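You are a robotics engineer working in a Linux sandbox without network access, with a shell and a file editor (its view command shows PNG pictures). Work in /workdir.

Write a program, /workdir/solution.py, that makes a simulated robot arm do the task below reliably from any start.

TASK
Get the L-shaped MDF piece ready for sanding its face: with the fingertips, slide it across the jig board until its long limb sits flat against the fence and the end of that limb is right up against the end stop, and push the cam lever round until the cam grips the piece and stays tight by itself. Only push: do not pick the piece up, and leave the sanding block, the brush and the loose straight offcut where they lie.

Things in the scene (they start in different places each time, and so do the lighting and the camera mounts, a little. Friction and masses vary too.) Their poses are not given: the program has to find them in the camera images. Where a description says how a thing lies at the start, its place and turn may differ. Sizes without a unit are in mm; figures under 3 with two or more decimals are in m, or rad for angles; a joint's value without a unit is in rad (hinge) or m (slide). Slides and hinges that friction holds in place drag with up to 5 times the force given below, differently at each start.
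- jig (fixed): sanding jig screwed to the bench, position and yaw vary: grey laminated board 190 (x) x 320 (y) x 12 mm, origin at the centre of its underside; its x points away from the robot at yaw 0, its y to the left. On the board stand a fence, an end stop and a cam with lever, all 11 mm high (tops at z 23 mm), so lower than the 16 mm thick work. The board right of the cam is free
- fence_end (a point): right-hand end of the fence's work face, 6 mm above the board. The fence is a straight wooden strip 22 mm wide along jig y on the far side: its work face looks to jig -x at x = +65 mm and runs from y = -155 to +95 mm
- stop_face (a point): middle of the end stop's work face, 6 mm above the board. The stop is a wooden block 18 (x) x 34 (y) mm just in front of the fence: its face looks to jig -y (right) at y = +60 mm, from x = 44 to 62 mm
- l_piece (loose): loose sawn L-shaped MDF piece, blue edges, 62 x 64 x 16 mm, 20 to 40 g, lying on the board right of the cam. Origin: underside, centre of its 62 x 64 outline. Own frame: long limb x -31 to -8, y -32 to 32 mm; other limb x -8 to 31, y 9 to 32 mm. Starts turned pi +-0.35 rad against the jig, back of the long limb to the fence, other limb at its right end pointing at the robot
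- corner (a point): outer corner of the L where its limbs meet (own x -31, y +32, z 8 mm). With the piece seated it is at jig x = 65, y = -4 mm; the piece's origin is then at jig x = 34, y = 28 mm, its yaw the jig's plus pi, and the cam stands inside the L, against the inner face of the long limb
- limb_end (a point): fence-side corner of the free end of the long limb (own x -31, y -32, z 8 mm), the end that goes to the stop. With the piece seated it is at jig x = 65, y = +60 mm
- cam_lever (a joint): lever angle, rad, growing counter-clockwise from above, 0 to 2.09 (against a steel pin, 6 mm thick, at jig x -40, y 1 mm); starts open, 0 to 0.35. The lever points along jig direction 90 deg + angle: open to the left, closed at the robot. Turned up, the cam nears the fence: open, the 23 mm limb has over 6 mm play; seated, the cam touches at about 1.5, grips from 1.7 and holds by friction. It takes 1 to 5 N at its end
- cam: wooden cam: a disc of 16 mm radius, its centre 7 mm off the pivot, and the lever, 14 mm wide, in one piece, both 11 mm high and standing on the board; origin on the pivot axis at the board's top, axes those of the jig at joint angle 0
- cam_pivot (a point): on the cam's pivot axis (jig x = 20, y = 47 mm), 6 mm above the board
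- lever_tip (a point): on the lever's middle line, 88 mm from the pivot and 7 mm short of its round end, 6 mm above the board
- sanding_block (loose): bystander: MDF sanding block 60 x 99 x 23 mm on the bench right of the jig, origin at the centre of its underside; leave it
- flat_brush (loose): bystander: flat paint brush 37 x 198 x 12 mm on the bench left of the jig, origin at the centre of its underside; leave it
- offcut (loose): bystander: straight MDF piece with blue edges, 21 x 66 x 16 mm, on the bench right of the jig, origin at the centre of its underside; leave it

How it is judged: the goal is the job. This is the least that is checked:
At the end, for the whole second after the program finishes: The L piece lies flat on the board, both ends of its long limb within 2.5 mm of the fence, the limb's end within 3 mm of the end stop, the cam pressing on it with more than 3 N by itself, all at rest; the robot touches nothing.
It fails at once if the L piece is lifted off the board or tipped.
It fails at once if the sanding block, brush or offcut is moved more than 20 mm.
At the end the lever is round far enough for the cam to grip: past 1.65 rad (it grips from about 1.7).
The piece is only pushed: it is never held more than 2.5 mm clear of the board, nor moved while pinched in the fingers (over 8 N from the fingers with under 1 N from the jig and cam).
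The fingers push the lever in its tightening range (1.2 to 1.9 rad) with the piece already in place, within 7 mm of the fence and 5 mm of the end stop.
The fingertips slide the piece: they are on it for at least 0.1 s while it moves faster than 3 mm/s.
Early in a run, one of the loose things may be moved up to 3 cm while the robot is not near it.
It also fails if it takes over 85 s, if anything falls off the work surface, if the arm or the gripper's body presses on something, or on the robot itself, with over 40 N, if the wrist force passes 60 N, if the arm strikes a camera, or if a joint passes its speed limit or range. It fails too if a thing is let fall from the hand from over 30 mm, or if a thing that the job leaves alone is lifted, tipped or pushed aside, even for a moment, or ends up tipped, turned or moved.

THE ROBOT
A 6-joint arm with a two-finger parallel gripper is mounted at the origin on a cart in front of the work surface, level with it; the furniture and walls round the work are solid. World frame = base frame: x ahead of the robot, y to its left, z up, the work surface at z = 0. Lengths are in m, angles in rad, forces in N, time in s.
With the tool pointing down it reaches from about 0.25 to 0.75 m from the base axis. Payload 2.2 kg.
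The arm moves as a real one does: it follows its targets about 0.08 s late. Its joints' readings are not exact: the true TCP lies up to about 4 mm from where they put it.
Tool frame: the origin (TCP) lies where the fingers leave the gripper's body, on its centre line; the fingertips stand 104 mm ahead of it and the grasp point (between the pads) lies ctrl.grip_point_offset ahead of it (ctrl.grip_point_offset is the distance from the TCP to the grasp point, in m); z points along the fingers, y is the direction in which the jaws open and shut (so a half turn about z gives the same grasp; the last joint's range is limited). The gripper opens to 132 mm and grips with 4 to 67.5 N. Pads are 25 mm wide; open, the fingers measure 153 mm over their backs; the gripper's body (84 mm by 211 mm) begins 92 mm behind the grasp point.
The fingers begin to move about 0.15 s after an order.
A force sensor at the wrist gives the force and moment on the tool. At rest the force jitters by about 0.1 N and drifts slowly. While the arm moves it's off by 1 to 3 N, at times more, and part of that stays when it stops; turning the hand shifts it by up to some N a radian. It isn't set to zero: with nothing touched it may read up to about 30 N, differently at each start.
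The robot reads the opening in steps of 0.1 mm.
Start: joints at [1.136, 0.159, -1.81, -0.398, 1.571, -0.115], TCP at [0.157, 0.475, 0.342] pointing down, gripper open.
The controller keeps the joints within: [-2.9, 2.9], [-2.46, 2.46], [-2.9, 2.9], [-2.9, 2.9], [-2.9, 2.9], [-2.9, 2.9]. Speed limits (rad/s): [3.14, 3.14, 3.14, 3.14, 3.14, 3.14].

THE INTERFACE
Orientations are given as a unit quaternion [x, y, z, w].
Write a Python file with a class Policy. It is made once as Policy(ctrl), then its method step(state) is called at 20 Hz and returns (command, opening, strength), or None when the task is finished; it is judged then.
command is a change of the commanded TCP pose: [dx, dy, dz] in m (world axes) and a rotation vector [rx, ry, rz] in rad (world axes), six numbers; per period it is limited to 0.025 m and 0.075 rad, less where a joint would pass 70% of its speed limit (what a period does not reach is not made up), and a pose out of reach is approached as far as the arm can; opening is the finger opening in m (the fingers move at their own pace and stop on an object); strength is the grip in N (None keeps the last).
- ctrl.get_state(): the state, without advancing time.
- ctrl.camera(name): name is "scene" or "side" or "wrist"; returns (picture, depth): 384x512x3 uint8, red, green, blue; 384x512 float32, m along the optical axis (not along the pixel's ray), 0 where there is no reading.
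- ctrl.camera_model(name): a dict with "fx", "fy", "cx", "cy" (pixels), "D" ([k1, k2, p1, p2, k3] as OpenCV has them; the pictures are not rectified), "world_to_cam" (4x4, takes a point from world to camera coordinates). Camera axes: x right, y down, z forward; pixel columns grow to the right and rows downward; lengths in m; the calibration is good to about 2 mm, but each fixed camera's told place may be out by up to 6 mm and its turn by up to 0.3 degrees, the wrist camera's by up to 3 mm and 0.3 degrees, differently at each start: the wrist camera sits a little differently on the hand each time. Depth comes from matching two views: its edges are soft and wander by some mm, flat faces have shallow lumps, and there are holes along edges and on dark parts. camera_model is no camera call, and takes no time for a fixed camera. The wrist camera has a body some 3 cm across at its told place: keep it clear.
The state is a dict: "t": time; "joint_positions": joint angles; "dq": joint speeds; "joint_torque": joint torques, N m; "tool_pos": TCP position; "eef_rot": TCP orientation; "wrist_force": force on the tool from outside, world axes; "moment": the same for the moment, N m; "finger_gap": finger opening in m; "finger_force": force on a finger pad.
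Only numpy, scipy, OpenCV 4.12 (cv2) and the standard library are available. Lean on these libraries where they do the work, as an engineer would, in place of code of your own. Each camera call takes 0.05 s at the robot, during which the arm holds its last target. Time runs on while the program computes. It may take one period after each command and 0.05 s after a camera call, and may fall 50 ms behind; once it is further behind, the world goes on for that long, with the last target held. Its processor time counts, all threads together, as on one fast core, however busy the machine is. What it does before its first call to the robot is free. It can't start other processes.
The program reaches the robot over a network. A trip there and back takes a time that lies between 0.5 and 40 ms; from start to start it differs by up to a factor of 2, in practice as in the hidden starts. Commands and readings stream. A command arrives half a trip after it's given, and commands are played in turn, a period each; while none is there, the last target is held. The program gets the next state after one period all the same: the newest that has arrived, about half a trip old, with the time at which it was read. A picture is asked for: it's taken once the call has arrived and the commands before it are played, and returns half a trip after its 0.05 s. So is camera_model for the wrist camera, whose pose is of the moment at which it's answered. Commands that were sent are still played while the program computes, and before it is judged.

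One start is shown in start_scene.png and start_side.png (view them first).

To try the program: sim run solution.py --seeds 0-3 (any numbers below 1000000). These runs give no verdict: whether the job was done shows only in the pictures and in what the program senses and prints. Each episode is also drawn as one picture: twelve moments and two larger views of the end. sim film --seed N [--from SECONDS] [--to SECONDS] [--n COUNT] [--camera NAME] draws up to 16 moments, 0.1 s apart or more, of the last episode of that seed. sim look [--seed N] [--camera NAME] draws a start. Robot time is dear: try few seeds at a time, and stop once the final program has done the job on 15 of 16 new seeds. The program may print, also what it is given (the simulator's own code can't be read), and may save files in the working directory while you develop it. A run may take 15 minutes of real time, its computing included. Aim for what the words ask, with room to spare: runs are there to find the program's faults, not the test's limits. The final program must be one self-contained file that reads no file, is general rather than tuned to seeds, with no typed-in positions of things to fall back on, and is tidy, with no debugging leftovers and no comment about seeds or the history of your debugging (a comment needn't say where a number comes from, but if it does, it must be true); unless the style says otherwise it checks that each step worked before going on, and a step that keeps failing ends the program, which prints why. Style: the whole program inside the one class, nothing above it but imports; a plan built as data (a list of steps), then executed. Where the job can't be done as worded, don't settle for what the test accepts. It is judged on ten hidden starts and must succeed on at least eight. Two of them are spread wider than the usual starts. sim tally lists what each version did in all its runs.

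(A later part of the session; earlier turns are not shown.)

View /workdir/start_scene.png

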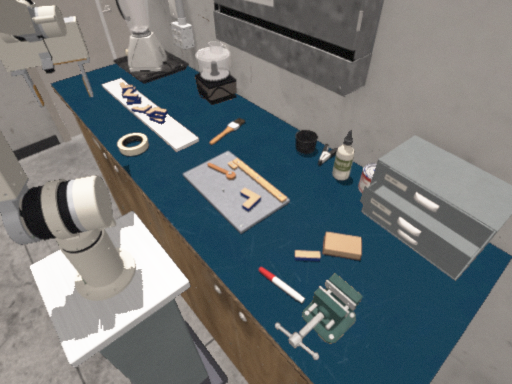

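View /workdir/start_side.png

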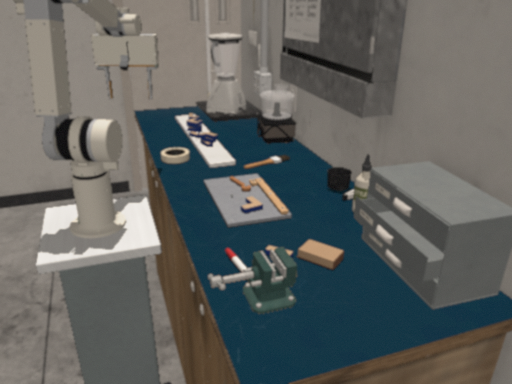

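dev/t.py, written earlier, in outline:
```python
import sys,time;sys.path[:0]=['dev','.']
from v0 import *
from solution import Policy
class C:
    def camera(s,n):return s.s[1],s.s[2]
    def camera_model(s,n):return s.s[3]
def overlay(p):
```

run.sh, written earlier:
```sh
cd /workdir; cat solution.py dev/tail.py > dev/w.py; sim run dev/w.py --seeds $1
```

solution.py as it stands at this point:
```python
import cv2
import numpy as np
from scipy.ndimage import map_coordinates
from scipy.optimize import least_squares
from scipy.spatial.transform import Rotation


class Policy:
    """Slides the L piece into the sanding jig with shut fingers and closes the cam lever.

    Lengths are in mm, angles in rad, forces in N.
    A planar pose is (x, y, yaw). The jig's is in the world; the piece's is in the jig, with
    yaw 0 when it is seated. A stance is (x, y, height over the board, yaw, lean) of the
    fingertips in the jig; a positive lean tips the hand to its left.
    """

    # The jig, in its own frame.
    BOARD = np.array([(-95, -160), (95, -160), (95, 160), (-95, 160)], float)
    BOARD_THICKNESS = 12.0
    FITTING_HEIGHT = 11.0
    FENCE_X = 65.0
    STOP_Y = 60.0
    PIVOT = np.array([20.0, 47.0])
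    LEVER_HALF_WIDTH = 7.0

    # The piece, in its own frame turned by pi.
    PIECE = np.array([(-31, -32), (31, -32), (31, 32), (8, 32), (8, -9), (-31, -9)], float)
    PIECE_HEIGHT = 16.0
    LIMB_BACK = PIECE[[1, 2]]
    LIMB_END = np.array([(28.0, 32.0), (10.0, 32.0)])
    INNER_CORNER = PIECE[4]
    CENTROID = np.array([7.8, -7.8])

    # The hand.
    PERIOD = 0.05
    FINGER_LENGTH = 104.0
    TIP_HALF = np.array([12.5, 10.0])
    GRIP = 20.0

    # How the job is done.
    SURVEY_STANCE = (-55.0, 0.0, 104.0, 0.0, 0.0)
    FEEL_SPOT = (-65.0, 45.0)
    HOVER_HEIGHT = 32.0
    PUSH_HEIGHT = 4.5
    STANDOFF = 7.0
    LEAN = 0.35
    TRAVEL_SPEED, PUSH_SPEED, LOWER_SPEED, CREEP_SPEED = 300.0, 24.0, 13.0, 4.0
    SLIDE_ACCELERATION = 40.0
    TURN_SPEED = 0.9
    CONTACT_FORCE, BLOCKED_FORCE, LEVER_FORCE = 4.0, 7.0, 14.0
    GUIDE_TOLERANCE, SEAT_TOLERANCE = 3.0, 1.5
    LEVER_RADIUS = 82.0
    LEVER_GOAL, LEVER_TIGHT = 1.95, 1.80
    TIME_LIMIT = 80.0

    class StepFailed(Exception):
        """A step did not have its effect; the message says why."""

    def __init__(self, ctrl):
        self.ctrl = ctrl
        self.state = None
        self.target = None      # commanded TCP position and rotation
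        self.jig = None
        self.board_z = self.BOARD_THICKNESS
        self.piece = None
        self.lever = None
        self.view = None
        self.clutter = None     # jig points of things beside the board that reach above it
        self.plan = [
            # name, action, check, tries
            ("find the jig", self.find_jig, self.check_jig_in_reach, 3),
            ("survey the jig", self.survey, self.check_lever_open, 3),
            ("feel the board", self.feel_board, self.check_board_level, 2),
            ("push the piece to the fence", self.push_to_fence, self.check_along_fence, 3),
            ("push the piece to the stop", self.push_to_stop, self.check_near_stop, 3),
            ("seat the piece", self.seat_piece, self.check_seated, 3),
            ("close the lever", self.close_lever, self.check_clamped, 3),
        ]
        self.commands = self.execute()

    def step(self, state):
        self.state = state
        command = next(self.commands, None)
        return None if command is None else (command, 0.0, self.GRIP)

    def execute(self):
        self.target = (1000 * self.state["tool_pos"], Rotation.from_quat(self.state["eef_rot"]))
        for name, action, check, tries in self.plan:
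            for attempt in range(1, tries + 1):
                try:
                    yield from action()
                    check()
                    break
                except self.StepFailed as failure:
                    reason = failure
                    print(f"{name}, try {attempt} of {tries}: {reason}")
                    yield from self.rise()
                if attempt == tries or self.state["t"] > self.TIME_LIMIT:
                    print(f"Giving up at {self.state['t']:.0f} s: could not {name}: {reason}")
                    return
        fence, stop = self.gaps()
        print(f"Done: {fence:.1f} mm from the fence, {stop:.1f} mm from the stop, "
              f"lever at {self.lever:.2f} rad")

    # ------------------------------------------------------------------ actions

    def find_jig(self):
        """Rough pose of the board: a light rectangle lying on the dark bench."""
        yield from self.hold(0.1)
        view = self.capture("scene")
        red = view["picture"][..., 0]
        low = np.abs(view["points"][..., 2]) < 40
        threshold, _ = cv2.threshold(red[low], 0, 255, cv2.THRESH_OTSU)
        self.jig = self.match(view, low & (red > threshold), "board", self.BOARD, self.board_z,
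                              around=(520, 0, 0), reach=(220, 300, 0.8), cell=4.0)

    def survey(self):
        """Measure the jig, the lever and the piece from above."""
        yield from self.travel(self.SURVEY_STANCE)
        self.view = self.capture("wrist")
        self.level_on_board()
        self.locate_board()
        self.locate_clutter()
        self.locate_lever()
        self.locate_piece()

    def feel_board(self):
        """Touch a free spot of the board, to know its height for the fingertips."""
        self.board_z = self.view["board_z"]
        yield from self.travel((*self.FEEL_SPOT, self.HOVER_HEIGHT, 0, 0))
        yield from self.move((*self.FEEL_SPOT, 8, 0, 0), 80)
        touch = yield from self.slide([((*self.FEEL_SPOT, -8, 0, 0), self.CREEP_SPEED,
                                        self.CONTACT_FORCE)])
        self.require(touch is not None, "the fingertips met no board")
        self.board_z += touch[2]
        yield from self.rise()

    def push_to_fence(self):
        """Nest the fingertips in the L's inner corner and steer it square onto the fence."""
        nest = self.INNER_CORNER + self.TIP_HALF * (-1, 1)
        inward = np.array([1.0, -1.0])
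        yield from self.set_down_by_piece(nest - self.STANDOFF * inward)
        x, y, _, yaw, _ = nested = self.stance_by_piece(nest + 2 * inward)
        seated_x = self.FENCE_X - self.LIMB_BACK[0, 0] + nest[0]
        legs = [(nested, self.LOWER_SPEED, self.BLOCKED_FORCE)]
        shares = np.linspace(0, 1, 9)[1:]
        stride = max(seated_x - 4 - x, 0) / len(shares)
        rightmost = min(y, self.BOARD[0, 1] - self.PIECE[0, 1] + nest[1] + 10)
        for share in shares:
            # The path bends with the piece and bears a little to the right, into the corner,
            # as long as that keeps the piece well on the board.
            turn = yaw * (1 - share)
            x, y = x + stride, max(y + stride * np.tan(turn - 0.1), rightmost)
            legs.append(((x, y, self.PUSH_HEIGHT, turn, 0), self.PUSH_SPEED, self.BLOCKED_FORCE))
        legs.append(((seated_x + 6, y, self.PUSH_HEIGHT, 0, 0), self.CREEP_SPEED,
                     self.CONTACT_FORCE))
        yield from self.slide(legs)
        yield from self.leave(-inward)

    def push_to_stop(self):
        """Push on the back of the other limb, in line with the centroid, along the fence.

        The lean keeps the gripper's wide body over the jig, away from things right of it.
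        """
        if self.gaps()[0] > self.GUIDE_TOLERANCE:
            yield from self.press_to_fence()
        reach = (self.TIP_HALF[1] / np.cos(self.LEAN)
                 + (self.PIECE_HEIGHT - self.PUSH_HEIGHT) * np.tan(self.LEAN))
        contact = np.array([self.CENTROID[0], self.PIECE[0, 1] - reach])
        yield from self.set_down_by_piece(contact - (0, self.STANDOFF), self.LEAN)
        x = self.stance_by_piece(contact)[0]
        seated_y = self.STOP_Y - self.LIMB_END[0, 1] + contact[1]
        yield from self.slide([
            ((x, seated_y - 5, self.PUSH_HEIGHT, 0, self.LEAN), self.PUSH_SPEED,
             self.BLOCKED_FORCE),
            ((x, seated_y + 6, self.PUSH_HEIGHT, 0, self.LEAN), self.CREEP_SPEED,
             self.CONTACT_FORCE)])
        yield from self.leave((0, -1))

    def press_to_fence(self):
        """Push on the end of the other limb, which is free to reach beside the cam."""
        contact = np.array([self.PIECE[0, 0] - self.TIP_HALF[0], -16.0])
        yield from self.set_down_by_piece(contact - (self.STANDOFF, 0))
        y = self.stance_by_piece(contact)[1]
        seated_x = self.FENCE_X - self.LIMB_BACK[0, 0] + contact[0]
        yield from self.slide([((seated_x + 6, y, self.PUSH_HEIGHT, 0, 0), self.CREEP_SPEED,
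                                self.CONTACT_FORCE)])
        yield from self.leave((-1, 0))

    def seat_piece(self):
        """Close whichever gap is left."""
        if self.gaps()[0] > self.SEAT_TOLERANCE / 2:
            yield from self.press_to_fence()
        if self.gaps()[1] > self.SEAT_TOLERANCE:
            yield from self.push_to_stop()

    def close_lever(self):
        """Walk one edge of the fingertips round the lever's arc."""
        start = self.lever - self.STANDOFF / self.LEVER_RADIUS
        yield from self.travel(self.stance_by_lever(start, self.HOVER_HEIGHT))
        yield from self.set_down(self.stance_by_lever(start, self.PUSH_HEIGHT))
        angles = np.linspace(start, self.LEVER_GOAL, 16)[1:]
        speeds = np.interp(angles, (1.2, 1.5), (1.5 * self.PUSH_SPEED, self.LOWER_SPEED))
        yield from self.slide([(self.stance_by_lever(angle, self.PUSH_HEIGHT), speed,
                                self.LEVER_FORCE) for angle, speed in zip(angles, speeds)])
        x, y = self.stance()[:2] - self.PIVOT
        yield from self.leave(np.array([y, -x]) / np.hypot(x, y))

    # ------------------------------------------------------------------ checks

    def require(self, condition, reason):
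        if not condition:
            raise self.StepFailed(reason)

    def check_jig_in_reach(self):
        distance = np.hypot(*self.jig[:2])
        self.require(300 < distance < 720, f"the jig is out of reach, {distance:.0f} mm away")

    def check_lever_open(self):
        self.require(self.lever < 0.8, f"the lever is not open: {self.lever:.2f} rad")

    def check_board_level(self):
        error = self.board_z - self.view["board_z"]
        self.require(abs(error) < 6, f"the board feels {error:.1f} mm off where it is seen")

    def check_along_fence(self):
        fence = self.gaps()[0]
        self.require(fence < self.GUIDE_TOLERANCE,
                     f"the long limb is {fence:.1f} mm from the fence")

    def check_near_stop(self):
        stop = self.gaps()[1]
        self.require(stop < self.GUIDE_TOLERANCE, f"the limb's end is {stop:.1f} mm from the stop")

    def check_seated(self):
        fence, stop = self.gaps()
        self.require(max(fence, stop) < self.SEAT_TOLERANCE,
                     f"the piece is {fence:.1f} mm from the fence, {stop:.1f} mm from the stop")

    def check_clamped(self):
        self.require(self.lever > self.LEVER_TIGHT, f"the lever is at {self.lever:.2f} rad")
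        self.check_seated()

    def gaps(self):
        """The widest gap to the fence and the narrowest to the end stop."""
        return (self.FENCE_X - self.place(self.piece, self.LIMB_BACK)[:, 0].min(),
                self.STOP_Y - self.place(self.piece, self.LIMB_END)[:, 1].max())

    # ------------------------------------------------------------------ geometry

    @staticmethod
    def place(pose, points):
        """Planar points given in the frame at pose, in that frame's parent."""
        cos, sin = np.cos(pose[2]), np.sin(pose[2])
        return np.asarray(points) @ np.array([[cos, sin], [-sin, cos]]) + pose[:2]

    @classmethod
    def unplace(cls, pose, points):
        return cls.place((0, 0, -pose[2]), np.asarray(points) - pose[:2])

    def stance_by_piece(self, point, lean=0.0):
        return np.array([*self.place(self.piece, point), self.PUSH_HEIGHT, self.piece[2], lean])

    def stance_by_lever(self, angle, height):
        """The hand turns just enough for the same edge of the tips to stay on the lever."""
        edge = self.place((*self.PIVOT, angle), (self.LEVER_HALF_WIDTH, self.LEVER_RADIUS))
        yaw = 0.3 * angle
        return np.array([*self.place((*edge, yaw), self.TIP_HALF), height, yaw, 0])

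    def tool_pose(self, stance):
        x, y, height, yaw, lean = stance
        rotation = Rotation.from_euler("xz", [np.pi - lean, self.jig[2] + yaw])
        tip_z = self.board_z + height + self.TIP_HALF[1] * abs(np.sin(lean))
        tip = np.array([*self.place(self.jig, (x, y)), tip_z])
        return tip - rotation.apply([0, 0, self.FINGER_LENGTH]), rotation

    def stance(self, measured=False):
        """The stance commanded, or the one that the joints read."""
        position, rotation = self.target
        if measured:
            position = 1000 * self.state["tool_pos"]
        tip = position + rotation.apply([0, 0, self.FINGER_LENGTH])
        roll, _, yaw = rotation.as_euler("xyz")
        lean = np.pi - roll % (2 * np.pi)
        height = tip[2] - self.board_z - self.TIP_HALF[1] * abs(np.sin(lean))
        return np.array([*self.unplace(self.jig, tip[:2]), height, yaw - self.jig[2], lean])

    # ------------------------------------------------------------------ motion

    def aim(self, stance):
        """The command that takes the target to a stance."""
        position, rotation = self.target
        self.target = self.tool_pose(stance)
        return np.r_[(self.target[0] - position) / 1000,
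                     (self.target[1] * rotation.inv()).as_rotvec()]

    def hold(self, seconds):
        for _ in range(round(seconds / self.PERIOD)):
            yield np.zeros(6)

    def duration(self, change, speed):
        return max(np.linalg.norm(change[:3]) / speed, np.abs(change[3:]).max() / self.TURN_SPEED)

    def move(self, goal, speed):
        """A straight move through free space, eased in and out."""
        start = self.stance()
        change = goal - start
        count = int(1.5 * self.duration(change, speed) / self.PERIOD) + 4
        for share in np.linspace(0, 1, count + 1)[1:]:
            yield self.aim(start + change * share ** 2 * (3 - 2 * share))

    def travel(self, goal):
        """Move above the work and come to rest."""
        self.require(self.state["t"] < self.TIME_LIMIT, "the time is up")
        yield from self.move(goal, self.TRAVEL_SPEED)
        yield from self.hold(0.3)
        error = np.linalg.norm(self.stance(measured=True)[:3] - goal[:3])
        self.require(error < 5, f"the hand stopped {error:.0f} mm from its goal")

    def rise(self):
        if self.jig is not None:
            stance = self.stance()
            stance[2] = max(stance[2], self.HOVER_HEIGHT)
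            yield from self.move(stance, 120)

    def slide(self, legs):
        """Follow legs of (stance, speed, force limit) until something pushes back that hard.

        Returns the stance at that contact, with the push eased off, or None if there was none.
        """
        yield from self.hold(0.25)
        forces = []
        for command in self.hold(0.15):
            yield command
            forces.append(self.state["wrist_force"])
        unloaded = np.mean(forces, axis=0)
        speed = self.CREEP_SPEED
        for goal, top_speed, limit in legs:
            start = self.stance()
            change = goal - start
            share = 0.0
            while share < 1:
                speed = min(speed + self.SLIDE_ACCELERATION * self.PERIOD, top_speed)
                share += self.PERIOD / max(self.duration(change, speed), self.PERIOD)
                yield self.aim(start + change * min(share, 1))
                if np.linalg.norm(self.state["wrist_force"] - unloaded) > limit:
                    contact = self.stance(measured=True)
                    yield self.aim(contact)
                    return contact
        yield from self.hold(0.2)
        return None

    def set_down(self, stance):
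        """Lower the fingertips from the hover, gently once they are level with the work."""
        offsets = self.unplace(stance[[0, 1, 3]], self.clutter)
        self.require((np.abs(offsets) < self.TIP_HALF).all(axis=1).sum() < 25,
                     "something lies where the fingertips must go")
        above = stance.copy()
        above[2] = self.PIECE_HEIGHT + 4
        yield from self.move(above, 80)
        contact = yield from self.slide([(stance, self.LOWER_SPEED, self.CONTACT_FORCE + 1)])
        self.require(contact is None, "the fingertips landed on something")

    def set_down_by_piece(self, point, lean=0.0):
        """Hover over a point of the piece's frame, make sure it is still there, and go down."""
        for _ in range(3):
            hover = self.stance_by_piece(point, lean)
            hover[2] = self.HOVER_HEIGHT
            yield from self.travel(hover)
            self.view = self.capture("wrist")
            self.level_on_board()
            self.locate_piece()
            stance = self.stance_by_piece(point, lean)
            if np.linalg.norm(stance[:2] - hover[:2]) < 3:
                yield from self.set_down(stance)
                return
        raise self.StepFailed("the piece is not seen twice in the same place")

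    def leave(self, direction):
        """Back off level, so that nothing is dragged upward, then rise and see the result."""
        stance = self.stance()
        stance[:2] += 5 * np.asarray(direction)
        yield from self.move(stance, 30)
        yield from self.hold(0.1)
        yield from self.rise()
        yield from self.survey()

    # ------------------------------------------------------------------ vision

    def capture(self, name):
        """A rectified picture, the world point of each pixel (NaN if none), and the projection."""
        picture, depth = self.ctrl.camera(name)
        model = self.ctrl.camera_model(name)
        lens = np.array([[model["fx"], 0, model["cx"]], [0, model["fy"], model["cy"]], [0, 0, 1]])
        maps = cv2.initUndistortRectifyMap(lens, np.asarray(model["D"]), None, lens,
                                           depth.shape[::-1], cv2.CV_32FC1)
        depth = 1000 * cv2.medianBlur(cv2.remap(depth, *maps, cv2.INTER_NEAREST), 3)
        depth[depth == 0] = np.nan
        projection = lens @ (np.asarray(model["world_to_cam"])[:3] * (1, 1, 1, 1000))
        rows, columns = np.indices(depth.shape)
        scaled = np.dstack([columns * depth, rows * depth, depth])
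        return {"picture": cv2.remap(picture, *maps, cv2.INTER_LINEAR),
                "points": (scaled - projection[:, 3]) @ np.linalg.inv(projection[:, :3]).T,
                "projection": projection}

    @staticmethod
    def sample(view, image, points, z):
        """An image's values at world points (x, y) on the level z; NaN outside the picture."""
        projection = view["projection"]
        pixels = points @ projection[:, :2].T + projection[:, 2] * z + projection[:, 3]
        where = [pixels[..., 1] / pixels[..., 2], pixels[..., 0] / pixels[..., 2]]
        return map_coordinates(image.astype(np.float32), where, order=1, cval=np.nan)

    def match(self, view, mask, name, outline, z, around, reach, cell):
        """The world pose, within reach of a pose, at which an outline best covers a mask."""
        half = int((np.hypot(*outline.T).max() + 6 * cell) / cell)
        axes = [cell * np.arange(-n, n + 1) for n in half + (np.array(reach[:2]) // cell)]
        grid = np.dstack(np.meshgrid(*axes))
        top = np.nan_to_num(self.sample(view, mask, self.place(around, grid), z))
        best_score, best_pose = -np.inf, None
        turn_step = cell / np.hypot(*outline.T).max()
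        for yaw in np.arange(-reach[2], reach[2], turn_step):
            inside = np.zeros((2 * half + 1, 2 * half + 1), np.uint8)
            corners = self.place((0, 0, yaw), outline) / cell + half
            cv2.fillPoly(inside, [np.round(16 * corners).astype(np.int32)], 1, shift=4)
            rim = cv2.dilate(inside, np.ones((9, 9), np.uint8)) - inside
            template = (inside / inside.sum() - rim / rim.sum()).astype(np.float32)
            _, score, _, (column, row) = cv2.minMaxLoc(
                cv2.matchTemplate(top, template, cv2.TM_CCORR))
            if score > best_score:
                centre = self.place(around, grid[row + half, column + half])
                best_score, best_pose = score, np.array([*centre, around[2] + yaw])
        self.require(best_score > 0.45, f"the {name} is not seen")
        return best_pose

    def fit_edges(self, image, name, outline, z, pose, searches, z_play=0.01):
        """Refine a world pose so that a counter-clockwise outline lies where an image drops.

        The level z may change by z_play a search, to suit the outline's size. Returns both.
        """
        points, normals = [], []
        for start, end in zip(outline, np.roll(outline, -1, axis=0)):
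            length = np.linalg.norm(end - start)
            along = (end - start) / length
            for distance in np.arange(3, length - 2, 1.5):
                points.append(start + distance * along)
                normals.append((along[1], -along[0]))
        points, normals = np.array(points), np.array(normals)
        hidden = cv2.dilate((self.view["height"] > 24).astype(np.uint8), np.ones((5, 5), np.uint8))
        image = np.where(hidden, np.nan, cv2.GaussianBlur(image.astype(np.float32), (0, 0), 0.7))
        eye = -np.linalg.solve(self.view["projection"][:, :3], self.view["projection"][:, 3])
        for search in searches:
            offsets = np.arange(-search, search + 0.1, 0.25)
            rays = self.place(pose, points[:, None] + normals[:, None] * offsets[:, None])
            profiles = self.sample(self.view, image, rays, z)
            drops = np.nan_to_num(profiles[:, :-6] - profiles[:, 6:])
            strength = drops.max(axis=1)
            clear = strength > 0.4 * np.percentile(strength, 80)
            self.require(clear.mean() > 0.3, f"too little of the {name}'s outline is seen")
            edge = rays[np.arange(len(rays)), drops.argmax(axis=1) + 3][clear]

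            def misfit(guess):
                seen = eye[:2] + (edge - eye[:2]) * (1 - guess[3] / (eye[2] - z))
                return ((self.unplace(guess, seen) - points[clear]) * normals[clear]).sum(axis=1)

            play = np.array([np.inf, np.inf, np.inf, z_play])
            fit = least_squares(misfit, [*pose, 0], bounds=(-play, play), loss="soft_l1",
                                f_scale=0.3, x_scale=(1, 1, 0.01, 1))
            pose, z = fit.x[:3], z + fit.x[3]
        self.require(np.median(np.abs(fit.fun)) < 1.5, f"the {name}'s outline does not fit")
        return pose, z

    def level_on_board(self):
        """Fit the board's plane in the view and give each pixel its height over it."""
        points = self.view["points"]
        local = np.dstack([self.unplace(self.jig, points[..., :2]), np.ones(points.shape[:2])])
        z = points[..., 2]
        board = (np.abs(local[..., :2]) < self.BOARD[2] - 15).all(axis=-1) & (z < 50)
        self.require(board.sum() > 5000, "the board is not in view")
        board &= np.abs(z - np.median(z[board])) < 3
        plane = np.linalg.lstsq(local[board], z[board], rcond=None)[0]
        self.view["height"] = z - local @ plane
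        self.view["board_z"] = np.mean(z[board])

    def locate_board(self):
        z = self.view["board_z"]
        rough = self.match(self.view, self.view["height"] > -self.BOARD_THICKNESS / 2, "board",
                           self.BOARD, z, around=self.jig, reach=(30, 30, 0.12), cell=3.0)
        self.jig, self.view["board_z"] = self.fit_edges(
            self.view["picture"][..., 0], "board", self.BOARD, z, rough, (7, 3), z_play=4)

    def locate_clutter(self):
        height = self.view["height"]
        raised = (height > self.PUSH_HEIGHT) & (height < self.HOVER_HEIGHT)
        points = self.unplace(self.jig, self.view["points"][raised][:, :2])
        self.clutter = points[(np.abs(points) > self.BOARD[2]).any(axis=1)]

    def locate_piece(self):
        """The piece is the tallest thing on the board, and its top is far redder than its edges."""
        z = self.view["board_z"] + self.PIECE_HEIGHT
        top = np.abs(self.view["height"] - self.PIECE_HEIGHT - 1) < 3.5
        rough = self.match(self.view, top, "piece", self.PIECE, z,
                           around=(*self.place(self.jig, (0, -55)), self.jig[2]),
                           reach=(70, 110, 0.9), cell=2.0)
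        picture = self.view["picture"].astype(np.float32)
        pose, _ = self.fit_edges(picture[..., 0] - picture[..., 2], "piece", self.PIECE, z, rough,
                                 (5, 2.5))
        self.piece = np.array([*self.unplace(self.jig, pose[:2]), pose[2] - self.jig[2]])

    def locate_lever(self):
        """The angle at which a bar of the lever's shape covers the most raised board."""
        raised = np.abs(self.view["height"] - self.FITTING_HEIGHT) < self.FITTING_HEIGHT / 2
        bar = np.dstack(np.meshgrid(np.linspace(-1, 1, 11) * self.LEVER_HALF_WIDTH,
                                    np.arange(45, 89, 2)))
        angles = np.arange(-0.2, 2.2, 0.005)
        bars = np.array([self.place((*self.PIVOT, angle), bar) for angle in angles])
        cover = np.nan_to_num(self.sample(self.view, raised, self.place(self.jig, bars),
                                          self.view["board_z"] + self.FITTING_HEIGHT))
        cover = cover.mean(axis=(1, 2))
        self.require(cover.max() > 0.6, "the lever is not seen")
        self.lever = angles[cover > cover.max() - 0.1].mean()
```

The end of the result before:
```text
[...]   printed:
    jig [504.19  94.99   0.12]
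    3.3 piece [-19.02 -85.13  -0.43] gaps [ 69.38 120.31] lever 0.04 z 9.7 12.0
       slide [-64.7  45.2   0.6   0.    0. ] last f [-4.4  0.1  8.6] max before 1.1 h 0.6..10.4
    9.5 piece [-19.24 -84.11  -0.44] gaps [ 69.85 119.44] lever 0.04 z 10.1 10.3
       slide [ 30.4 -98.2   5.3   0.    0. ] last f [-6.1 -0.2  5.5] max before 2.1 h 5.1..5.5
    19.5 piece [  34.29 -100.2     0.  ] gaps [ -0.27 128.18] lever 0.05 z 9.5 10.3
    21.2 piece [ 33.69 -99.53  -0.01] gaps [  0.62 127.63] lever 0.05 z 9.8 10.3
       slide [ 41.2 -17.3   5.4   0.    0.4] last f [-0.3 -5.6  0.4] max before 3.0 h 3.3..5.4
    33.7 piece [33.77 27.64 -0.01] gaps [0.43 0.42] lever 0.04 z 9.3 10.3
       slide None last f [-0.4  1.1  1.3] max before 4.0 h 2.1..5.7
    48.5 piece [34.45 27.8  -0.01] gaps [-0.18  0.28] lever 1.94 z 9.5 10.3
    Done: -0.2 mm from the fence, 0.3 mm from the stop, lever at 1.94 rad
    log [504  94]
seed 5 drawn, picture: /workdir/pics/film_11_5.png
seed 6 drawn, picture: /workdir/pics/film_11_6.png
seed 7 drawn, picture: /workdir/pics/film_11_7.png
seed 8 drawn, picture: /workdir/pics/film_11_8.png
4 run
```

```bash
cd /workdir; sim film --seed 6 --from 10 --to 27 --n 6 --camera side; cat > dev/c.py <<'E'
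import sys;sys.path[:0]=['dev','.']
from t import *
c=C();d=pickle.load(open(sorted(glob.glob('dev/p0_*.pkl'))[0],'rb'));c.s=(0,*d['scene']);p=Policy(c)
P=p.capture('scene')['points'].reshape(-1,3);P=P[(P[:,2]>45)&(P[:,2]<400)&(P[:,0]>450)&(abs(P[:,1])<480)][::2]
def clr(st):
    pos,r=p.tool_pose(st);q=r.inv().apply(P-pos)
    f=lambda c,h:np.sort(np.linalg.norm(np.maximum(abs(q-c)-h,0),axis=1))[2]
    return min(f((0,0,-50),(42,106,50)),f((0,0,52),(12.5,11,52)),f((66,-12,-94),(15,15,15)))
rng=np.random.default_rng(0)
for w in(1,1.3):
  res=[]
  for i in range(600):
    u=rng.uniform(-1,1,6)*w
    p.jig=np.array([510+60*u[0],120*u[1],.22*u[2]]);p.piece=np.array([-25+15*u[3],-90+20*u[4],.35*u[5]])
    if p.jig[1]>-20: res.append([99]*7);continue
    y=p.piece[1]-10
    B=lambda l:min(clr(p.stance_by_piece((-4,1),l)),clr((30,y,4.5,0,l)))
    res.append([B(0),B(.35),*[clr((42,y-54,4.5,0,l)) for l in(.35,.5,.6)],clr(p.stance_by_piece((8,-54),.35)),clr(p.stance_by_piece((8,-54),.5))])
  res=np.array(res);print('B0 B.35 C.35 C.5 C.6 A.35 A.5',(res<3).mean(0).round(3),(res<15).mean(0).round(3))
E
python3 dev/c.py
```

```text
picture: /workdir/pics/part_0_6.png
B0 B.35 C.35 C.5 C.6 A.35 A.5 [0.01  0.    0.01  0.003 0.    0.    0.   ] [0.03  0.    0.025 0.007 0.003 0.    0.   ]
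B0 B.35 C.35 C.5 C.6 A.35 A.5 [0.06  0.002 0.037 0.02  0.012 0.002 0.002] [0.095 0.008 0.077 0.05  0.027 0.002 0.002]
```

View /workdir/pics/part_0_6.png

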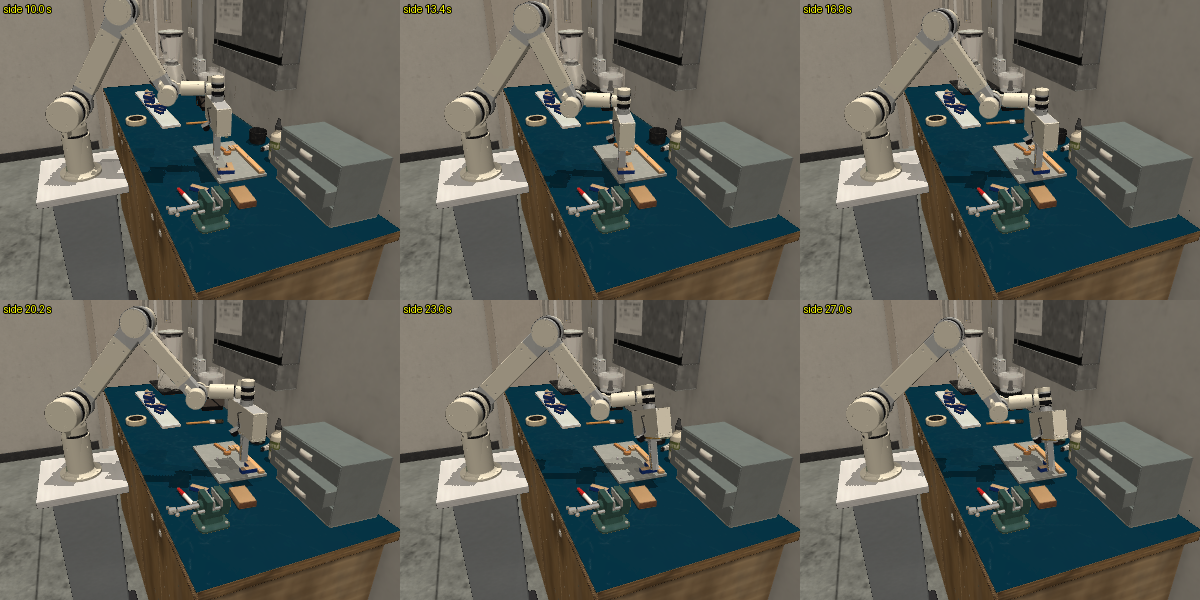

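```bash
cd /workdir; python3 - <<'E'
s=open('solution.py').read()
def rep(a,b):
    global s
    assert s.count(a)==1,a
    s=s.replace(a,b)
rep('''    GRIP = 20.0
''','''    BODY_CENTRE, BODY_HALF = np.array([0.0, 0.0, -50.0]), np.array([42.0, 106.0, 50.0])
    GRIP = 20.0
''')
rep('''    LEAN = 0.35
''','''    LEAN = 0.35
    OPEN_Y, EDGE_Y = -45.0, -115.0
    BODY_CLEARANCE = 20.0
''')
rep('''        self.clutter = None ''','''        self.obstacles = None   # world points of tall things right of the jig's middle
        self.clutter = None ''')
rep('''            ("push the piece to the fence"''','''            ("bring the piece into the open", self.push_into_open, self.check_room, 2),
            ("push the piece to the fence"''')
rep('''reach=(220, 300, 0.8), cell=4.0)
''','''reach=(220, 300, 0.8), cell=4.0)
        tall = view["points"][view["points"][..., 2] > 50]
        x, y = self.unplace(self.jig, tall[:, :2]).T
        self.obstacles = tall[(np.abs(x) < 250) & (y < 0) & (y > -450)]
''')
rep('''    def push_to_fence(self):
''','''    def push_into_open(self):
        """If there is no room to work where the piece lies, push it towards the jig's middle."""
        if not self.cramped():
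            return
        contact = self.behind_piece()
        contact[0] -= (self.CENTROID[1] - self.PIECE[0, 1]) * np.tan(self.piece[2])
        yield from self.set_down_by_piece(contact - (0, self.STANDOFF), self.LEAN)
        touching = self.stance_by_piece(contact, self.LEAN)
        x = self.place(self.piece, self.CENTROID)[0]
        yield from self.slide([
            (touching, self.LOWER_SPEED, self.BLOCKED_FORCE),
            ((x, self.OPEN_Y + contact[1], self.PUSH_HEIGHT, 0, self.LEAN), self.PUSH_SPEED,
             self.BLOCKED_FORCE)])
        yield from self.leave((0, -1))

    def push_to_fence(self):
''')
rep('''        """Push on the back of the other limb, in line with the centroid, along the fence.

        The lean keeps the gripper's wide body over the jig, away from things right of it.
        """
''','''        """Push on the back of the other limb, along the fence."""
''')
rep('''        reach = (self.TIP_HALF[1] / np.cos(self.LEAN)
                 + (self.PIECE_HEIGHT - self.PUSH_HEIGHT) * np.tan(self.LEAN))
        contact = np.array([self.CENTROID[0], self.PIECE[0, 1] - reach])
''','''        contact = self.behind_piece()
''')
rep('''    def stance_by_piece(''','''    def behind_piece(self):
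        """Where leaning fingertips touch the other limb's back, in line with the centroid.

        The lean keeps the gripper's wide body over the jig, away from things right of it.
        """
        reach = (self.TIP_HALF[1] / np.cos(self.LEAN)
                 + (self.PIECE_HEIGHT - self.PUSH_HEIGHT) * np.tan(self.LEAN))
        return np.array([self.CENTROID[0], self.PIECE[0, 1] - reach])

    def stance_by_piece(''')
rep('''    def check_along_fence(self):
''','''    def check_room(self):
        self.require(not self.cramped(), "the piece lies where the hand has no room to work")

    def check_along_fence(self):
''')
rep('''    def gaps(self):
''','''    def cramped(self):
        """Whether going straight for the fence leads too near the board's end or a tall thing."""
        if self.piece[1] > self.OPEN_Y - 12:
            return False
        y = self.piece[1] - 12      # the push to the fence bears to the right
        x, behind = self.behind_piece() + (self.FENCE_X - self.LIMB_BACK[0, 0], y - self.STANDOFF)
        stances = [self.stance_by_piece((0, 0)), (x, y, self.PUSH_HEIGHT, 0, 0),
                   (x, behind, self.PUSH_HEIGHT, 0, self.LEAN)]
        return self.piece[1] < self.EDGE_Y or any(map(self.body_near_obstacle, stances))

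    def body_near_obstacle(self, stance):
        position, rotation = self.tool_pose(stance)
        offsets = rotation.inv().apply(self.obstacles - position) - self.BODY_CENTRE
        return (np.abs(offsets) < self.BODY_HALF + self.BODY_CLEARANCE).all(axis=1).sum() > 5

    def gaps(self):
''')
rep('''        rightmost = min(y, self.BOARD[0, 1] - self.PIECE[0, 1] + nest[1] + 10)
''','')
rep('''into the corner,
            # as long as that keeps the piece well on the board.
''','''into the corner.
''')
rep("max(y + stride * np.tan(turn - 0.1), rightmost)","y + stride * np.tan(turn - 0.1)")
rep('''(0, -55)), self.jig[2]),
                           reach=(70, 110, 0.9)''','''(-15, -55)), self.jig[2]),
                           reach=(76, 110, 0.9)''')
open('solution.py','w').write(s)
E
cat solution.py dev/tail.py > dev/w2.py; echo "    EDGE_Y = -60.0" >> dev/w2.py; sim run dev/w2.py --seeds 8-10; bash dev/run.sh 6
```

```text
seed 8: ran (57.52 s, 0.89 s of it while the program computed)
  peaks (forces smoothed over 0.04 s; joint_speed as a share of its limit): {'wrist_N': 7.67, 'joint_speed': 0.24}
  printed:
    jig [504.19  94.99   0.12]
    3.3 piece [-19.01 -85.12  -0.43] gaps [ 69.37 120.31] lever 0.04 z 9.7 12.0
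       slide [-64.7  45.2   0.6   0.    0. ] last f [-4.4  0.1  8.6] max before 1.1 h 0.6..10.4
    9.8 piece [-19.15 -84.01  -0.45] gaps [ 69.98 119.45] lever 0.04 z 9.7 10.3
       slide None last f [-0.6 -0.9 -0.1] max before 2.5 h 4.8..6.5
    17.5 piece [-31.56 -44.7   -0.04] gaps [66.97 73.16] lever 0.04 z 9.4 10.3
    18.6 piece [-31.63 -45.15  -0.05] gaps [67.22 73.67] lever 0.04 z 10.4 10.3
       slide [ 30.9 -53.1   5.3   0.    0. ] last f [-5.7  0.   5.1] max before 1.4 h 5.2..5.5
    29.0 piece [ 34.25 -53.73  -0.  ] gaps [-0.19 81.75] lever 0.04 z 9.5 10.3
    30.5 piece [ 33.85 -53.42  -0.01] gaps [ 0.49 81.53] lever 0.04 z 10.1 10.3
       slide [ 41.3 -17.3   5.4  -0.    0.4] last f [-0.6 -5.5  0.8] max before 2.9 h 2.8..5.4
    41.1 piece [34.   27.64 -0.  ] gaps [0.13 0.4 ] lever 0.04 z 9.3 10.3
       slide None last f [0.3 2.2 0.6] max before 4.0 h 2.1..5.7
    56.0 piece [34.26 27.85 -0.01] gaps [0.   0.23] lever 1.94 z 9.8 10.3
    Done: 0.0 mm from the fence, 0.2 mm from the stop, lever at 1.94 rad
    log [504  94]
seed 9: ran (56.32 s, 0.81 s of it while the program computed)
  peaks (forces smoothed over 0.04 s; joint_speed as a share of its limit): {'wrist_N': 12.03, 'joint_speed': 0.27}
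  printed:
    jig [ 490.23 -131.25    0.11]
    4.1 piece [-12.66 -52.85   0.28] gaps [56.53 74.44] lever 0.02 z 9.7 12.0
       slide [-64.8  45.2   0.7  -0.    0. ] last f [-5.4  2.2 12. ] max before 1.0 h 0.7..9.8
    10.1 piece [-13.34 -52.68   0.28] gaps [57.25 74.26] lever 0.02 z 9.6 10.4
       slide [ 29.2 -53.3   5.3  -0.    0. ] last f [-4.7  1.   3.8] max before 2.2 h 4.8..5.4
    19.3 piece [ 34.53 -57.31  -0.  ] gaps [-0.46 85.33] lever 0.02 z 9.2 10.4
    20.9 piece [ 36.13 -56.59   0.01] gaps [-1.87 84.37] lever 0.02 z 10.7 10.4
       slide [ 44.2 -15.6   5.4   0.    0.4] last f [-1.  -4.9  0.3] max before 3.3 h 3.2..5.9
    31.9 piece [32.97 27.78 -0.  ] gaps [1.15 0.26] lever 0.01 z 9.2 10.4
    33.0 piece [32.81 28.08 -0.  ] gaps [ 1.23 -0.06] lever 0.01 z 10.6 10.4
       slide [-9.6 12.4  5.3 -0.   0. ] last f [-5.   0.6  5.9] max before 0.8 h 5.1..5.4
    40.0 piece [34.44 27.83 -0.01] gaps [-0.13  0.27] lever 0.01 z 9.3 10.4
       slide None last f [0.3 3.  2.2] max before 6.4 h 2.5..6.3
    54.8 piece [34.28 27.88 -0.01] gaps [0.04 0.21] lever 1.97 z 9.4 10.4
    Done: 0.0 mm from the fence, 0.2 mm from the stop, lever at 1.97 rad
    log [ 490 -131]
seed 10: ran (65.63 s, 1.02 s of it while the program computed)
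  peaks (forces smoothed over 0.04 s; joint_speed as a share of its limit): {'wrist_N': 11.15, 'joint_speed': 0.24}
  printed:
    jig [523.98 -84.34  -0.14]
    4.0 piece [-50.29 -99.01   0.26] gaps [ 93.47 120.93] lever 0.15 z 7.2 12.0
       slide [-65.   45.3   3.    0.    0. ] last f [-5.5 -0.  11.1] max before 0.8 h 3.0..10.1
    9.8 piece [-51.59 -99.77   0.25] gaps [ 94.54 121.8 ] lever 0.15 z 9.2 10.2
       slide None last f [ 0.1 -0.2 -0.5] max before 1.9 h 3.3..5.6
    18.0 piece [-44.31 -44.16  -0.  ] gaps [78.37 72.18] lever 0.16 z 7.2 10.2
    19.1 piece [-44.8  -44.42  -0.  ] gaps [78.82 72.42] lever 0.16 z 9.9 10.2
       slide [ 30.9 -52.5   5.4   0.    0. ] last f [-4.5  0.2  4.1] max before 1.2 h 5.1..5.4
    29.9 piece [ 34.8  -51.05  -0.  ] gaps [-0.65 79.09] lever 0.15 z 7.0 10.2
    31.4 piece [ 34.13 -51.51  -0.02] gaps [ 0.41 79.69] lever 0.15 z 9.7 10.2
       slide [ 41.2 -19.6   5.4   0.    0.3] last f [-1.3 -4.7  0.1] max before 2.5 h 3.3..5.4
    41.3 piece [33.36 27.68 -0.01] gaps [0.94 0.42] lever 0.15 z 7.1 10.2
    42.4 piece [32.87 28.11  0.  ] gaps [ 1.15 -0.13] lever 0.15 z 10.2 10.2
       slide [-7.5 12.1  5.3  0.   0. ] last f [-5.3 -1.7  4.6] max before 0.9 h 5.0..5.4
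    49.8 piece [34.4 27.7 -0. ] gaps [-0.38  0.31] lever 0.15 z 7.1 10.2
       slide None last f [-3.8  1.7 -2.2] max before 4.2 h 2.0..5.7
    64.1 piece [34.45 27.72 -0.  ] gaps [-0.31  0.33] lever 1.92 z 7.3 10.2
    Done: -0.3 mm from the fence, 0.3 mm from the stop, lever at 1.92 rad
    log [523 -84]
seed 8 drawn, picture: /workdir/pics/film_14_8.png
seed 9 drawn, picture: /workdir/pics/film_14_9.png
seed 10 drawn, picture: /workdir/pics/film_14_10.png
3 run
seed 6: ran (66.83 s, 0.92 s of it while the program computed)
  peaks (forces smoothed over 0.04 s; joint_speed as a share of its limit): {'wrist_N': 6.98, 'joint_speed': 0.24}
  printed:
    jig [ 551.78 -112.13   -0.05]
    4.1 piece [-43.84 -87.78  -0.24] gaps [ 86.28 119.04] lever 0.24 z 10.5 12.0
       slide [-64.7  45.2  -0.4  -0.    0. ] last f [-3.3  0.6  7.5] max before 0.8 h -0.4..10.0
    10.8 piece [-44.61 -86.49  -0.24] gaps [ 87.26 117.85] lever 0.24 z 11.9 10.1
       slide None last f [0.  0.4 0.3] max before 1.5 h 2.7..5.4
    18.5 piece [-50.47 -47.15  -0.  ] gaps [84.52 75.16] lever 0.24 z 10.6 10.1
    19.6 piece [-51.19 -47.57  -0.  ] gaps [85.21 75.57] lever 0.24 z 11.6 10.1
       slide [ 30.  -56.3   5.3   0.    0. ] last f [-6.   0.7  5.4] max before 1.6 h 4.8..5.4
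    30.6 piece [ 34.36 -58.42   0.  ] gaps [-0.36 86.42] lever 0.24 z 10.7 10.1
    32.1 piece [ 33.58 -57.87  -0.01] gaps [ 0.65 85.94] lever 0.24 z 12.3 10.1
       slide [ 41.  -16.5   5.5   0.    0.4] last f [-1.1 -4.9  0.1] max before 3.0 h 2.9..5.5
    43.1 piece [33.29 27.68 -0.  ] gaps [0.83 0.36] lever 0.24 z 10.3 10.1
    44.2 piece [33.21 27.98 -0.  ] gaps [0.88 0.05] lever 0.24 z 12.0 10.1
       slide [-8.6 12.3  5.3 -0.   0. ] last f [-5.2  0.4  4.8] max before 1.1 h 4.6..5.4
    51.3 piece [34.68 27.66 -0.01] gaps [-0.41  0.43] lever 0.24 z 10.3 10.1
       slide None last f [-4.3  4.5 -1.1] max before 7.6 h 1.9..6.1
    65.3 piece [34.68 27.72 -0.01] gaps [-0.45  0.35] lever 1.95 z 10.6 10.1
    Done: -0.4 mm from the fence, 0.4 mm from the stop, lever at 1.95 rad
    log [ 551 -112]
seed 6 drawn, picture: /workdir/pics/film_15_6.png
1 run
```

```bash
cd /workdir; python3 - <<'E'
s=open('solution.py').read()
def rep(a,b):
    global s
    assert s.count(a)==1,a
    s=s.replace(a,b)
rep('''                try:
                    yield from action()
''','''                try:
                    if attempt > 1 and self.piece is not None:
                        yield from self.survey()
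                    yield from action()
''')
rep("(*self.FEEL_SPOT, 8, 0, 0), 80","(*self.FEEL_SPOT, 9, 0, 0), 80")
rep("abs(error) < 6","abs(error) < 8")
rep('''    def locate_clutter(self):
''','''    def locate_clutter(self):
        """Things beside the board that the fingertips could come down on."""
''')
rep('''    def locate_board(self):
''','''    def locate_board(self):
        """The board stands above the bench and is far lighter."""
''')
open('solution.py','w').write(s)
E
sed -n 1,300p solution.py; awk 'length>100' solution.py; sim run solution.py --seeds 100-105
```

```text
import cv2
import numpy as np
from scipy.ndimage import map_coordinates
from scipy.optimize import least_squares
from scipy.spatial.transform import Rotation


class Policy:
    """Slides the L piece into the sanding jig with shut fingers and closes the cam lever.

    Lengths are in mm, angles in rad, forces in N.
    A planar pose is (x, y, yaw). The jig's is in the world; the piece's is in the jig, with
    yaw 0 when it is seated. A stance is (x, y, height over the board, yaw, lean) of the
    fingertips in the jig; a positive lean tips the hand to its left.
    """

    # The jig, in its own frame.
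    BOARD = np.array([(-95, -160), (95, -160), (95, 160), (-95, 160)], float)
    BOARD_THICKNESS = 12.0
    FITTING_HEIGHT = 11.0
    FENCE_X = 65.0
    STOP_Y = 60.0
    PIVOT = np.array([20.0, 47.0])
    LEVER_HALF_WIDTH = 7.0

    # The piece, in its own frame turned by pi.
    PIECE = np.array([(-31, -32), (31, -32), (31, 32), (8, 32), (8, -9), (-31, -9)], float)
    PIECE_HEIGHT = 16.0
    LIMB_BACK = PIECE[[1, 2]]
    LIMB_END = np.array([(28.0, 32.0), (10.0, 32.0)])
    INNER_CORNER = PIECE[4]
    CENTROID = np.array([7.8, -7.8])

    # The hand.
    PERIOD = 0.05
    FINGER_LENGTH = 104.0
    TIP_HALF = np.array([12.5, 10.0])
    BODY_CENTRE, BODY_HALF = np.array([0.0, 0.0, -50.0]), np.array([42.0, 106.0, 50.0])
    GRIP = 20.0

    # How the job is done.
    SURVEY_STANCE = (-55.0, 0.0, 104.0, 0.0, 0.0)
    FEEL_SPOT = (-65.0, 45.0)
    HOVER_HEIGHT = 32.0
    PUSH_HEIGHT = 4.5
    STANDOFF = 7.0
    LEAN = 0.35
    OPEN_Y, EDGE_Y = -45.0, -115.0
    BODY_CLEARANCE = 20.0
    TRAVEL_SPEED, PUSH_SPEED, LOWER_SPEED, CREEP_SPEED = 300.0, 24.0, 13.0, 4.0
    SLIDE_ACCELERATION = 40.0
    TURN_SPEED = 0.9
    CONTACT_FORCE, BLOCKED_FORCE, LEVER_FORCE = 4.0, 7.0, 14.0
    GUIDE_TOLERANCE, SEAT_TOLERANCE = 3.0, 1.5
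    LEVER_RADIUS = 82.0
    LEVER_GOAL, LEVER_TIGHT = 1.95, 1.80
    TIME_LIMIT = 80.0

    class StepFailed(Exception):
        """A step did not have its effect; the message says why."""

    def __init__(self, ctrl):
        self.ctrl = ctrl
        self.state = None
        self.target = None      # commanded TCP position and rotation
        self.jig = None
        self.board_z = self.BOARD_THICKNESS
        self.piece = None
        self.lever = None
        self.view = None
        self.obstacles = None   # world points of tall things right of the jig's middle
        self.clutter = None     # jig points of things beside the board that reach above it
        self.plan = [
            # name, action, check, tries
            ("find the jig", self.find_jig, self.check_jig_in_reach, 3),
            ("survey the jig", self.survey, self.check_lever_open, 3),
            ("feel the board", self.feel_board, self.check_board_level, 2),
            ("bring the piece into the open", self.push_into_open, self.check_room, 2),
            ("push the piece to the fence", self.push_to_fence, self.check_along_fence, 3),
            ("push the piece to the stop", self.push_to_stop, self.check_near_stop, 3),
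            ("seat the piece", self.seat_piece, self.check_seated, 3),
            ("close the lever", self.close_lever, self.check_clamped, 3),
        ]
        self.commands = self.execute()

    def step(self, state):
        self.state = state
        command = next(self.commands, None)
        return None if command is None else (command, 0.0, self.GRIP)

    def execute(self):
        self.target = (1000 * self.state["tool_pos"], Rotation.from_quat(self.state["eef_rot"]))
        for name, action, check, tries in self.plan:
            for attempt in range(1, tries + 1):
                try:
                    if attempt > 1 and self.piece is not None:
                        yield from self.survey()
                    yield from action()
                    check()
                    break
                except self.StepFailed as failure:
                    reason = failure
                    print(f"{name}, try {attempt} of {tries}: {reason}")
                    yield from self.rise()
                if attempt == tries or self.state["t"] > self.TIME_LIMIT:
                    print(f"Giving up at {self.state['t']:.0f} s: could not {name}: {reason}")
                    return
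        fence, stop = self.gaps()
        print(f"Done: {fence:.1f} mm from the fence, {stop:.1f} mm from the stop, "
              f"lever at {self.lever:.2f} rad")

    # ------------------------------------------------------------------ actions

    def find_jig(self):
        """Rough pose of the board: a light rectangle lying on the dark bench."""
        yield from self.hold(0.1)
        view = self.capture("scene")
        red = view["picture"][..., 0]
        low = np.abs(view["points"][..., 2]) < 40
        threshold, _ = cv2.threshold(red[low], 0, 255, cv2.THRESH_OTSU)
        self.jig = self.match(view, low & (red > threshold), "board", self.BOARD, self.board_z,
                              around=(520, 0, 0), reach=(220, 300, 0.8), cell=4.0)
        tall = view["points"][view["points"][..., 2] > 50]
        x, y = self.unplace(self.jig, tall[:, :2]).T
        self.obstacles = tall[(np.abs(x) < 250) & (y < 0) & (y > -450)]

    def survey(self):
        """Measure the jig, the lever and the piece from above."""
        yield from self.travel(self.SURVEY_STANCE)
        self.view = self.capture("wrist")
        self.level_on_board()
        self.locate_board()
        self.locate_clutter()
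        self.locate_lever()
        self.locate_piece()

    def feel_board(self):
        """Touch a free spot of the board, to know its height for the fingertips."""
        self.board_z = self.view["board_z"]
        yield from self.travel((*self.FEEL_SPOT, self.HOVER_HEIGHT, 0, 0))
        yield from self.move((*self.FEEL_SPOT, 9, 0, 0), 80)
        touch = yield from self.slide([((*self.FEEL_SPOT, -8, 0, 0), self.CREEP_SPEED,
                                        self.CONTACT_FORCE)])
        self.require(touch is not None, "the fingertips met no board")
        self.board_z += touch[2]
        yield from self.rise()

    def push_into_open(self):
        """If there is no room to work where the piece lies, push it towards the jig's middle."""
        if not self.cramped():
            return
        contact = self.behind_piece()
        contact[0] -= (self.CENTROID[1] - self.PIECE[0, 1]) * np.tan(self.piece[2])
        yield from self.set_down_by_piece(contact - (0, self.STANDOFF), self.LEAN)
        touching = self.stance_by_piece(contact, self.LEAN)
        x = self.place(self.piece, self.CENTROID)[0]
        yield from self.slide([
            (touching, self.LOWER_SPEED, self.BLOCKED_FORCE),
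            ((x, self.OPEN_Y + contact[1], self.PUSH_HEIGHT, 0, self.LEAN), self.PUSH_SPEED,
             self.BLOCKED_FORCE)])
        yield from self.leave((0, -1))

    def push_to_fence(self):
        """Nest the fingertips in the L's inner corner and steer it square onto the fence."""
        nest = self.INNER_CORNER + self.TIP_HALF * (-1, 1)
        inward = np.array([1.0, -1.0])
        yield from self.set_down_by_piece(nest - self.STANDOFF * inward)
        x, y, _, yaw, _ = nested = self.stance_by_piece(nest + 2 * inward)
        seated_x = self.FENCE_X - self.LIMB_BACK[0, 0] + nest[0]
        legs = [(nested, self.LOWER_SPEED, self.BLOCKED_FORCE)]
        shares = np.linspace(0, 1, 9)[1:]
        stride = max(seated_x - 4 - x, 0) / len(shares)
        for share in shares:
            # The path bends with the piece and bears a little to the right, into the corner.
            turn = yaw * (1 - share)
            x, y = x + stride, y + stride * np.tan(turn - 0.1)
            legs.append(((x, y, self.PUSH_HEIGHT, turn, 0), self.PUSH_SPEED, self.BLOCKED_FORCE))
        legs.append(((seated_x + 6, y, self.PUSH_HEIGHT, 0, 0), self.CREEP_SPEED,
                     self.CONTACT_FORCE))
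        yield from self.slide(legs)
        yield from self.leave(-inward)

    def push_to_stop(self):
        """Push on the back of the other limb, along the fence."""
        if self.gaps()[0] > self.GUIDE_TOLERANCE:
            yield from self.press_to_fence()
        contact = self.behind_piece()
        yield from self.set_down_by_piece(contact - (0, self.STANDOFF), self.LEAN)
        x = self.stance_by_piece(contact)[0]
        seated_y = self.STOP_Y - self.LIMB_END[0, 1] + contact[1]
        yield from self.slide([
            ((x, seated_y - 5, self.PUSH_HEIGHT, 0, self.LEAN), self.PUSH_SPEED,
             self.BLOCKED_FORCE),
            ((x, seated_y + 6, self.PUSH_HEIGHT, 0, self.LEAN), self.CREEP_SPEED,
             self.CONTACT_FORCE)])
        yield from self.leave((0, -1))

    def press_to_fence(self):
        """Push on the end of the other limb, which is free to reach beside the cam."""
        contact = np.array([self.PIECE[0, 0] - self.TIP_HALF[0], -16.0])
        yield from self.set_down_by_piece(contact - (self.STANDOFF, 0))
        y = self.stance_by_piece(contact)[1]
        seated_x = self.FENCE_X - self.LIMB_BACK[0, 0] + contact[0]
        yield from self.slide([((seated_x + 6, y, self.PUSH_HEIGHT, 0, 0), self.CREEP_SPEED,
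                                self.CONTACT_FORCE)])
        yield from self.leave((-1, 0))

    def seat_piece(self):
        """Close whichever gap is left."""
        if self.gaps()[0] > self.SEAT_TOLERANCE / 2:
            yield from self.press_to_fence()
        if self.gaps()[1] > self.SEAT_TOLERANCE:
            yield from self.push_to_stop()

    def close_lever(self):
        """Walk one edge of the fingertips round the lever's arc."""
        start = self.lever - self.STANDOFF / self.LEVER_RADIUS
        yield from self.travel(self.stance_by_lever(start, self.HOVER_HEIGHT))
        yield from self.set_down(self.stance_by_lever(start, self.PUSH_HEIGHT))
        angles = np.linspace(start, self.LEVER_GOAL, 16)[1:]
        speeds = np.interp(angles, (1.2, 1.5), (1.5 * self.PUSH_SPEED, self.LOWER_SPEED))
        yield from self.slide([(self.stance_by_lever(angle, self.PUSH_HEIGHT), speed,
                                self.LEVER_FORCE) for angle, speed in zip(angles, speeds)])
        x, y = self.stance()[:2] - self.PIVOT
        yield from self.leave(np.array([y, -x]) / np.hypot(x, y))

    # ------------------------------------------------------------------ checks

    def require(self, condition, reason):
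        if not condition:
            raise self.StepFailed(reason)

    def check_jig_in_reach(self):
        distance = np.hypot(*self.jig[:2])
        self.require(300 < distance < 720, f"the jig is out of reach, {distance:.0f} mm away")

    def check_lever_open(self):
        self.require(self.lever < 0.8, f"the lever is not open: {self.lever:.2f} rad")

    def check_board_level(self):
        error = self.board_z - self.view["board_z"]
        self.require(abs(error) < 8, f"the board feels {error:.1f} mm off where it is seen")

    def check_room(self):
        self.require(not self.cramped(), "the piece lies where the hand has no room to work")

    def check_along_fence(self):
        fence = self.gaps()[0]
        self.require(fence < self.GUIDE_TOLERANCE,
                     f"the long limb is {fence:.1f} mm from the fence")

    def check_near_stop(self):
        stop = self.gaps()[1]
        self.require(stop < self.GUIDE_TOLERANCE, f"the limb's end is {stop:.1f} mm from the stop")

    def check_seated(self):
        fence, stop = self.gaps()
        self.require(max(fence, stop) < self.SEAT_TOLERANCE,
                     f"the piece is {fence:.1f} mm from the fence, {stop:.1f} mm from the stop")

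    def check_clamped(self):
        self.require(self.lever > self.LEVER_TIGHT, f"the lever is at {self.lever:.2f} rad")
        self.check_seated()

    def cramped(self):
        """Whether going straight for the fence leads too near the board's end or a tall thing."""
        if self.piece[1] > self.OPEN_Y - 12:
            return False
        y = self.piece[1] - 12      # the push to the fence bears to the right
        x, behind = self.behind_piece() + (self.FENCE_X - self.LIMB_BACK[0, 0], y - self.STANDOFF)
        stances = [self.stance_by_piece((0, 0)), (x, y, self.PUSH_HEIGHT, 0, 0),
                   (x, behind, self.PUSH_HEIGHT, 0, self.LEAN)]
        return self.piece[1] < self.EDGE_Y or any(map(self.body_near_obstacle, stances))

    def body_near_obstacle(self, stance):
        position, rotation = self.tool_pose(stance)
        offsets = rotation.inv().apply(self.obstacles - position) - self.BODY_CENTRE
        return (np.abs(offsets) < self.BODY_HALF + self.BODY_CLEARANCE).all(axis=1).sum() > 5

    def gaps(self):
        """The widest gap to the fence and the narrowest to the end stop."""
        return (self.FENCE_X - self.place(self.piece, self.LIMB_BACK)[:, 0].min(),
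                self.STOP_Y - self.place(self.piece, self.LIMB_END)[:, 1].max())

    # ------------------------------------------------------------------ geometry

    @staticmethod
    def place(pose, points):
        """Planar points given in the frame at pose, in that frame's parent."""
        cos, sin = np.cos(pose[2]), np.sin(pose[2])
        return np.asarray(points) @ np.array([[cos, sin], [-sin, cos]]) + pose[:2]

    @classmethod
    def unplace(cls, pose, points):
        return cls.place((0, 0, -pose[2]), np.asarray(points) - pose[:2])

    def behind_piece(self):
        """Where leaning fingertips touch the other limb's back, in line with the centroid.

        The lean keeps the gripper's wide body over the jig, away from things right of it.
seed 100: ran (48.15 s, 0.76 s of it while the program computed)
  peaks (forces smoothed over 0.04 s; joint_speed as a share of its limit): {'wrist_N': 8.25, 'joint_speed': 0.23}
  printed:
    Done: -0.2 mm from the fence, 0.4 mm from the stop, lever at 1.94 rad
seed 101: ran (47.05 s, 0.71 s of it while the program computed)
  peaks (forces smoothed over 0.04 s; joint_speed as a share of its limit): {'wrist_N': 7.82, 'joint_speed': 0.29}
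  printed:
    Done: -0.1 mm from the fence, 0.3 mm from the stop, lever at 1.95 rad
seed 102: ran (38.14 s, 0.9 s of it while the program computed)
  peaks (forces smoothed over 0.04 s; joint_speed as a share of its limit): {'wrist_N': 12.67, 'joint_speed': 0.24}
  printed:
    push the piece to the stop, try 1 of 3: the piece is not seen
    push the piece to the stop, try 2 of 3: the piece is not seen
    push the piece to the stop, try 3 of 3: the piece is not seen
    Giving up at 37 s: could not push the piece to the stop: the piece is not seen
seed 103: ran (56.88 s, 0.9 s of it while the program computed)
  peaks (forces smoothed over 0.04 s; joint_speed as a share of its limit): {'wrist_N': 9.15, 'joint_speed': 0.26}
  printed:
    Done: -0.6 mm from the fence, 0.4 mm from the stop, lever at 1.95 rad
seed 104: ran (56.99 s, 0.74 s of it while the program computed)
  peaks (forces smoothed over 0.04 s; joint_speed as a share of its limit): {'wrist_N': 8.22, 'joint_speed': 0.23}
  printed:
    Done: -0.2 mm from the fence, -0.1 mm from the stop, lever at 1.95 rad
seed 105: ran (55.42 s, 0.64 s of it while the program computed)
  peaks (forces smoothed over 0.04 s; joint_speed as a share of its limit): {'wrist_N': 13.39, 'joint_speed': 0.32}
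  printed:
    Done: -0.2 mm from the fence, 0.8 mm from the stop, lever at 1.98 rad
seed 100 drawn, picture: /workdir/pics/film_21_100.png
seed 101 drawn, picture: /workdir/pics/film_21_101.png
seed 102 drawn, picture: /workdir/pics/film_21_102.png
seed 103 drawn, picture: /workdir/pics/film_21_103.png
seed 104 drawn, picture: /workdir/pics/film_21_104.png
seed 105 drawn, picture: /workdir/pics/film_21_105.png
6 run
```

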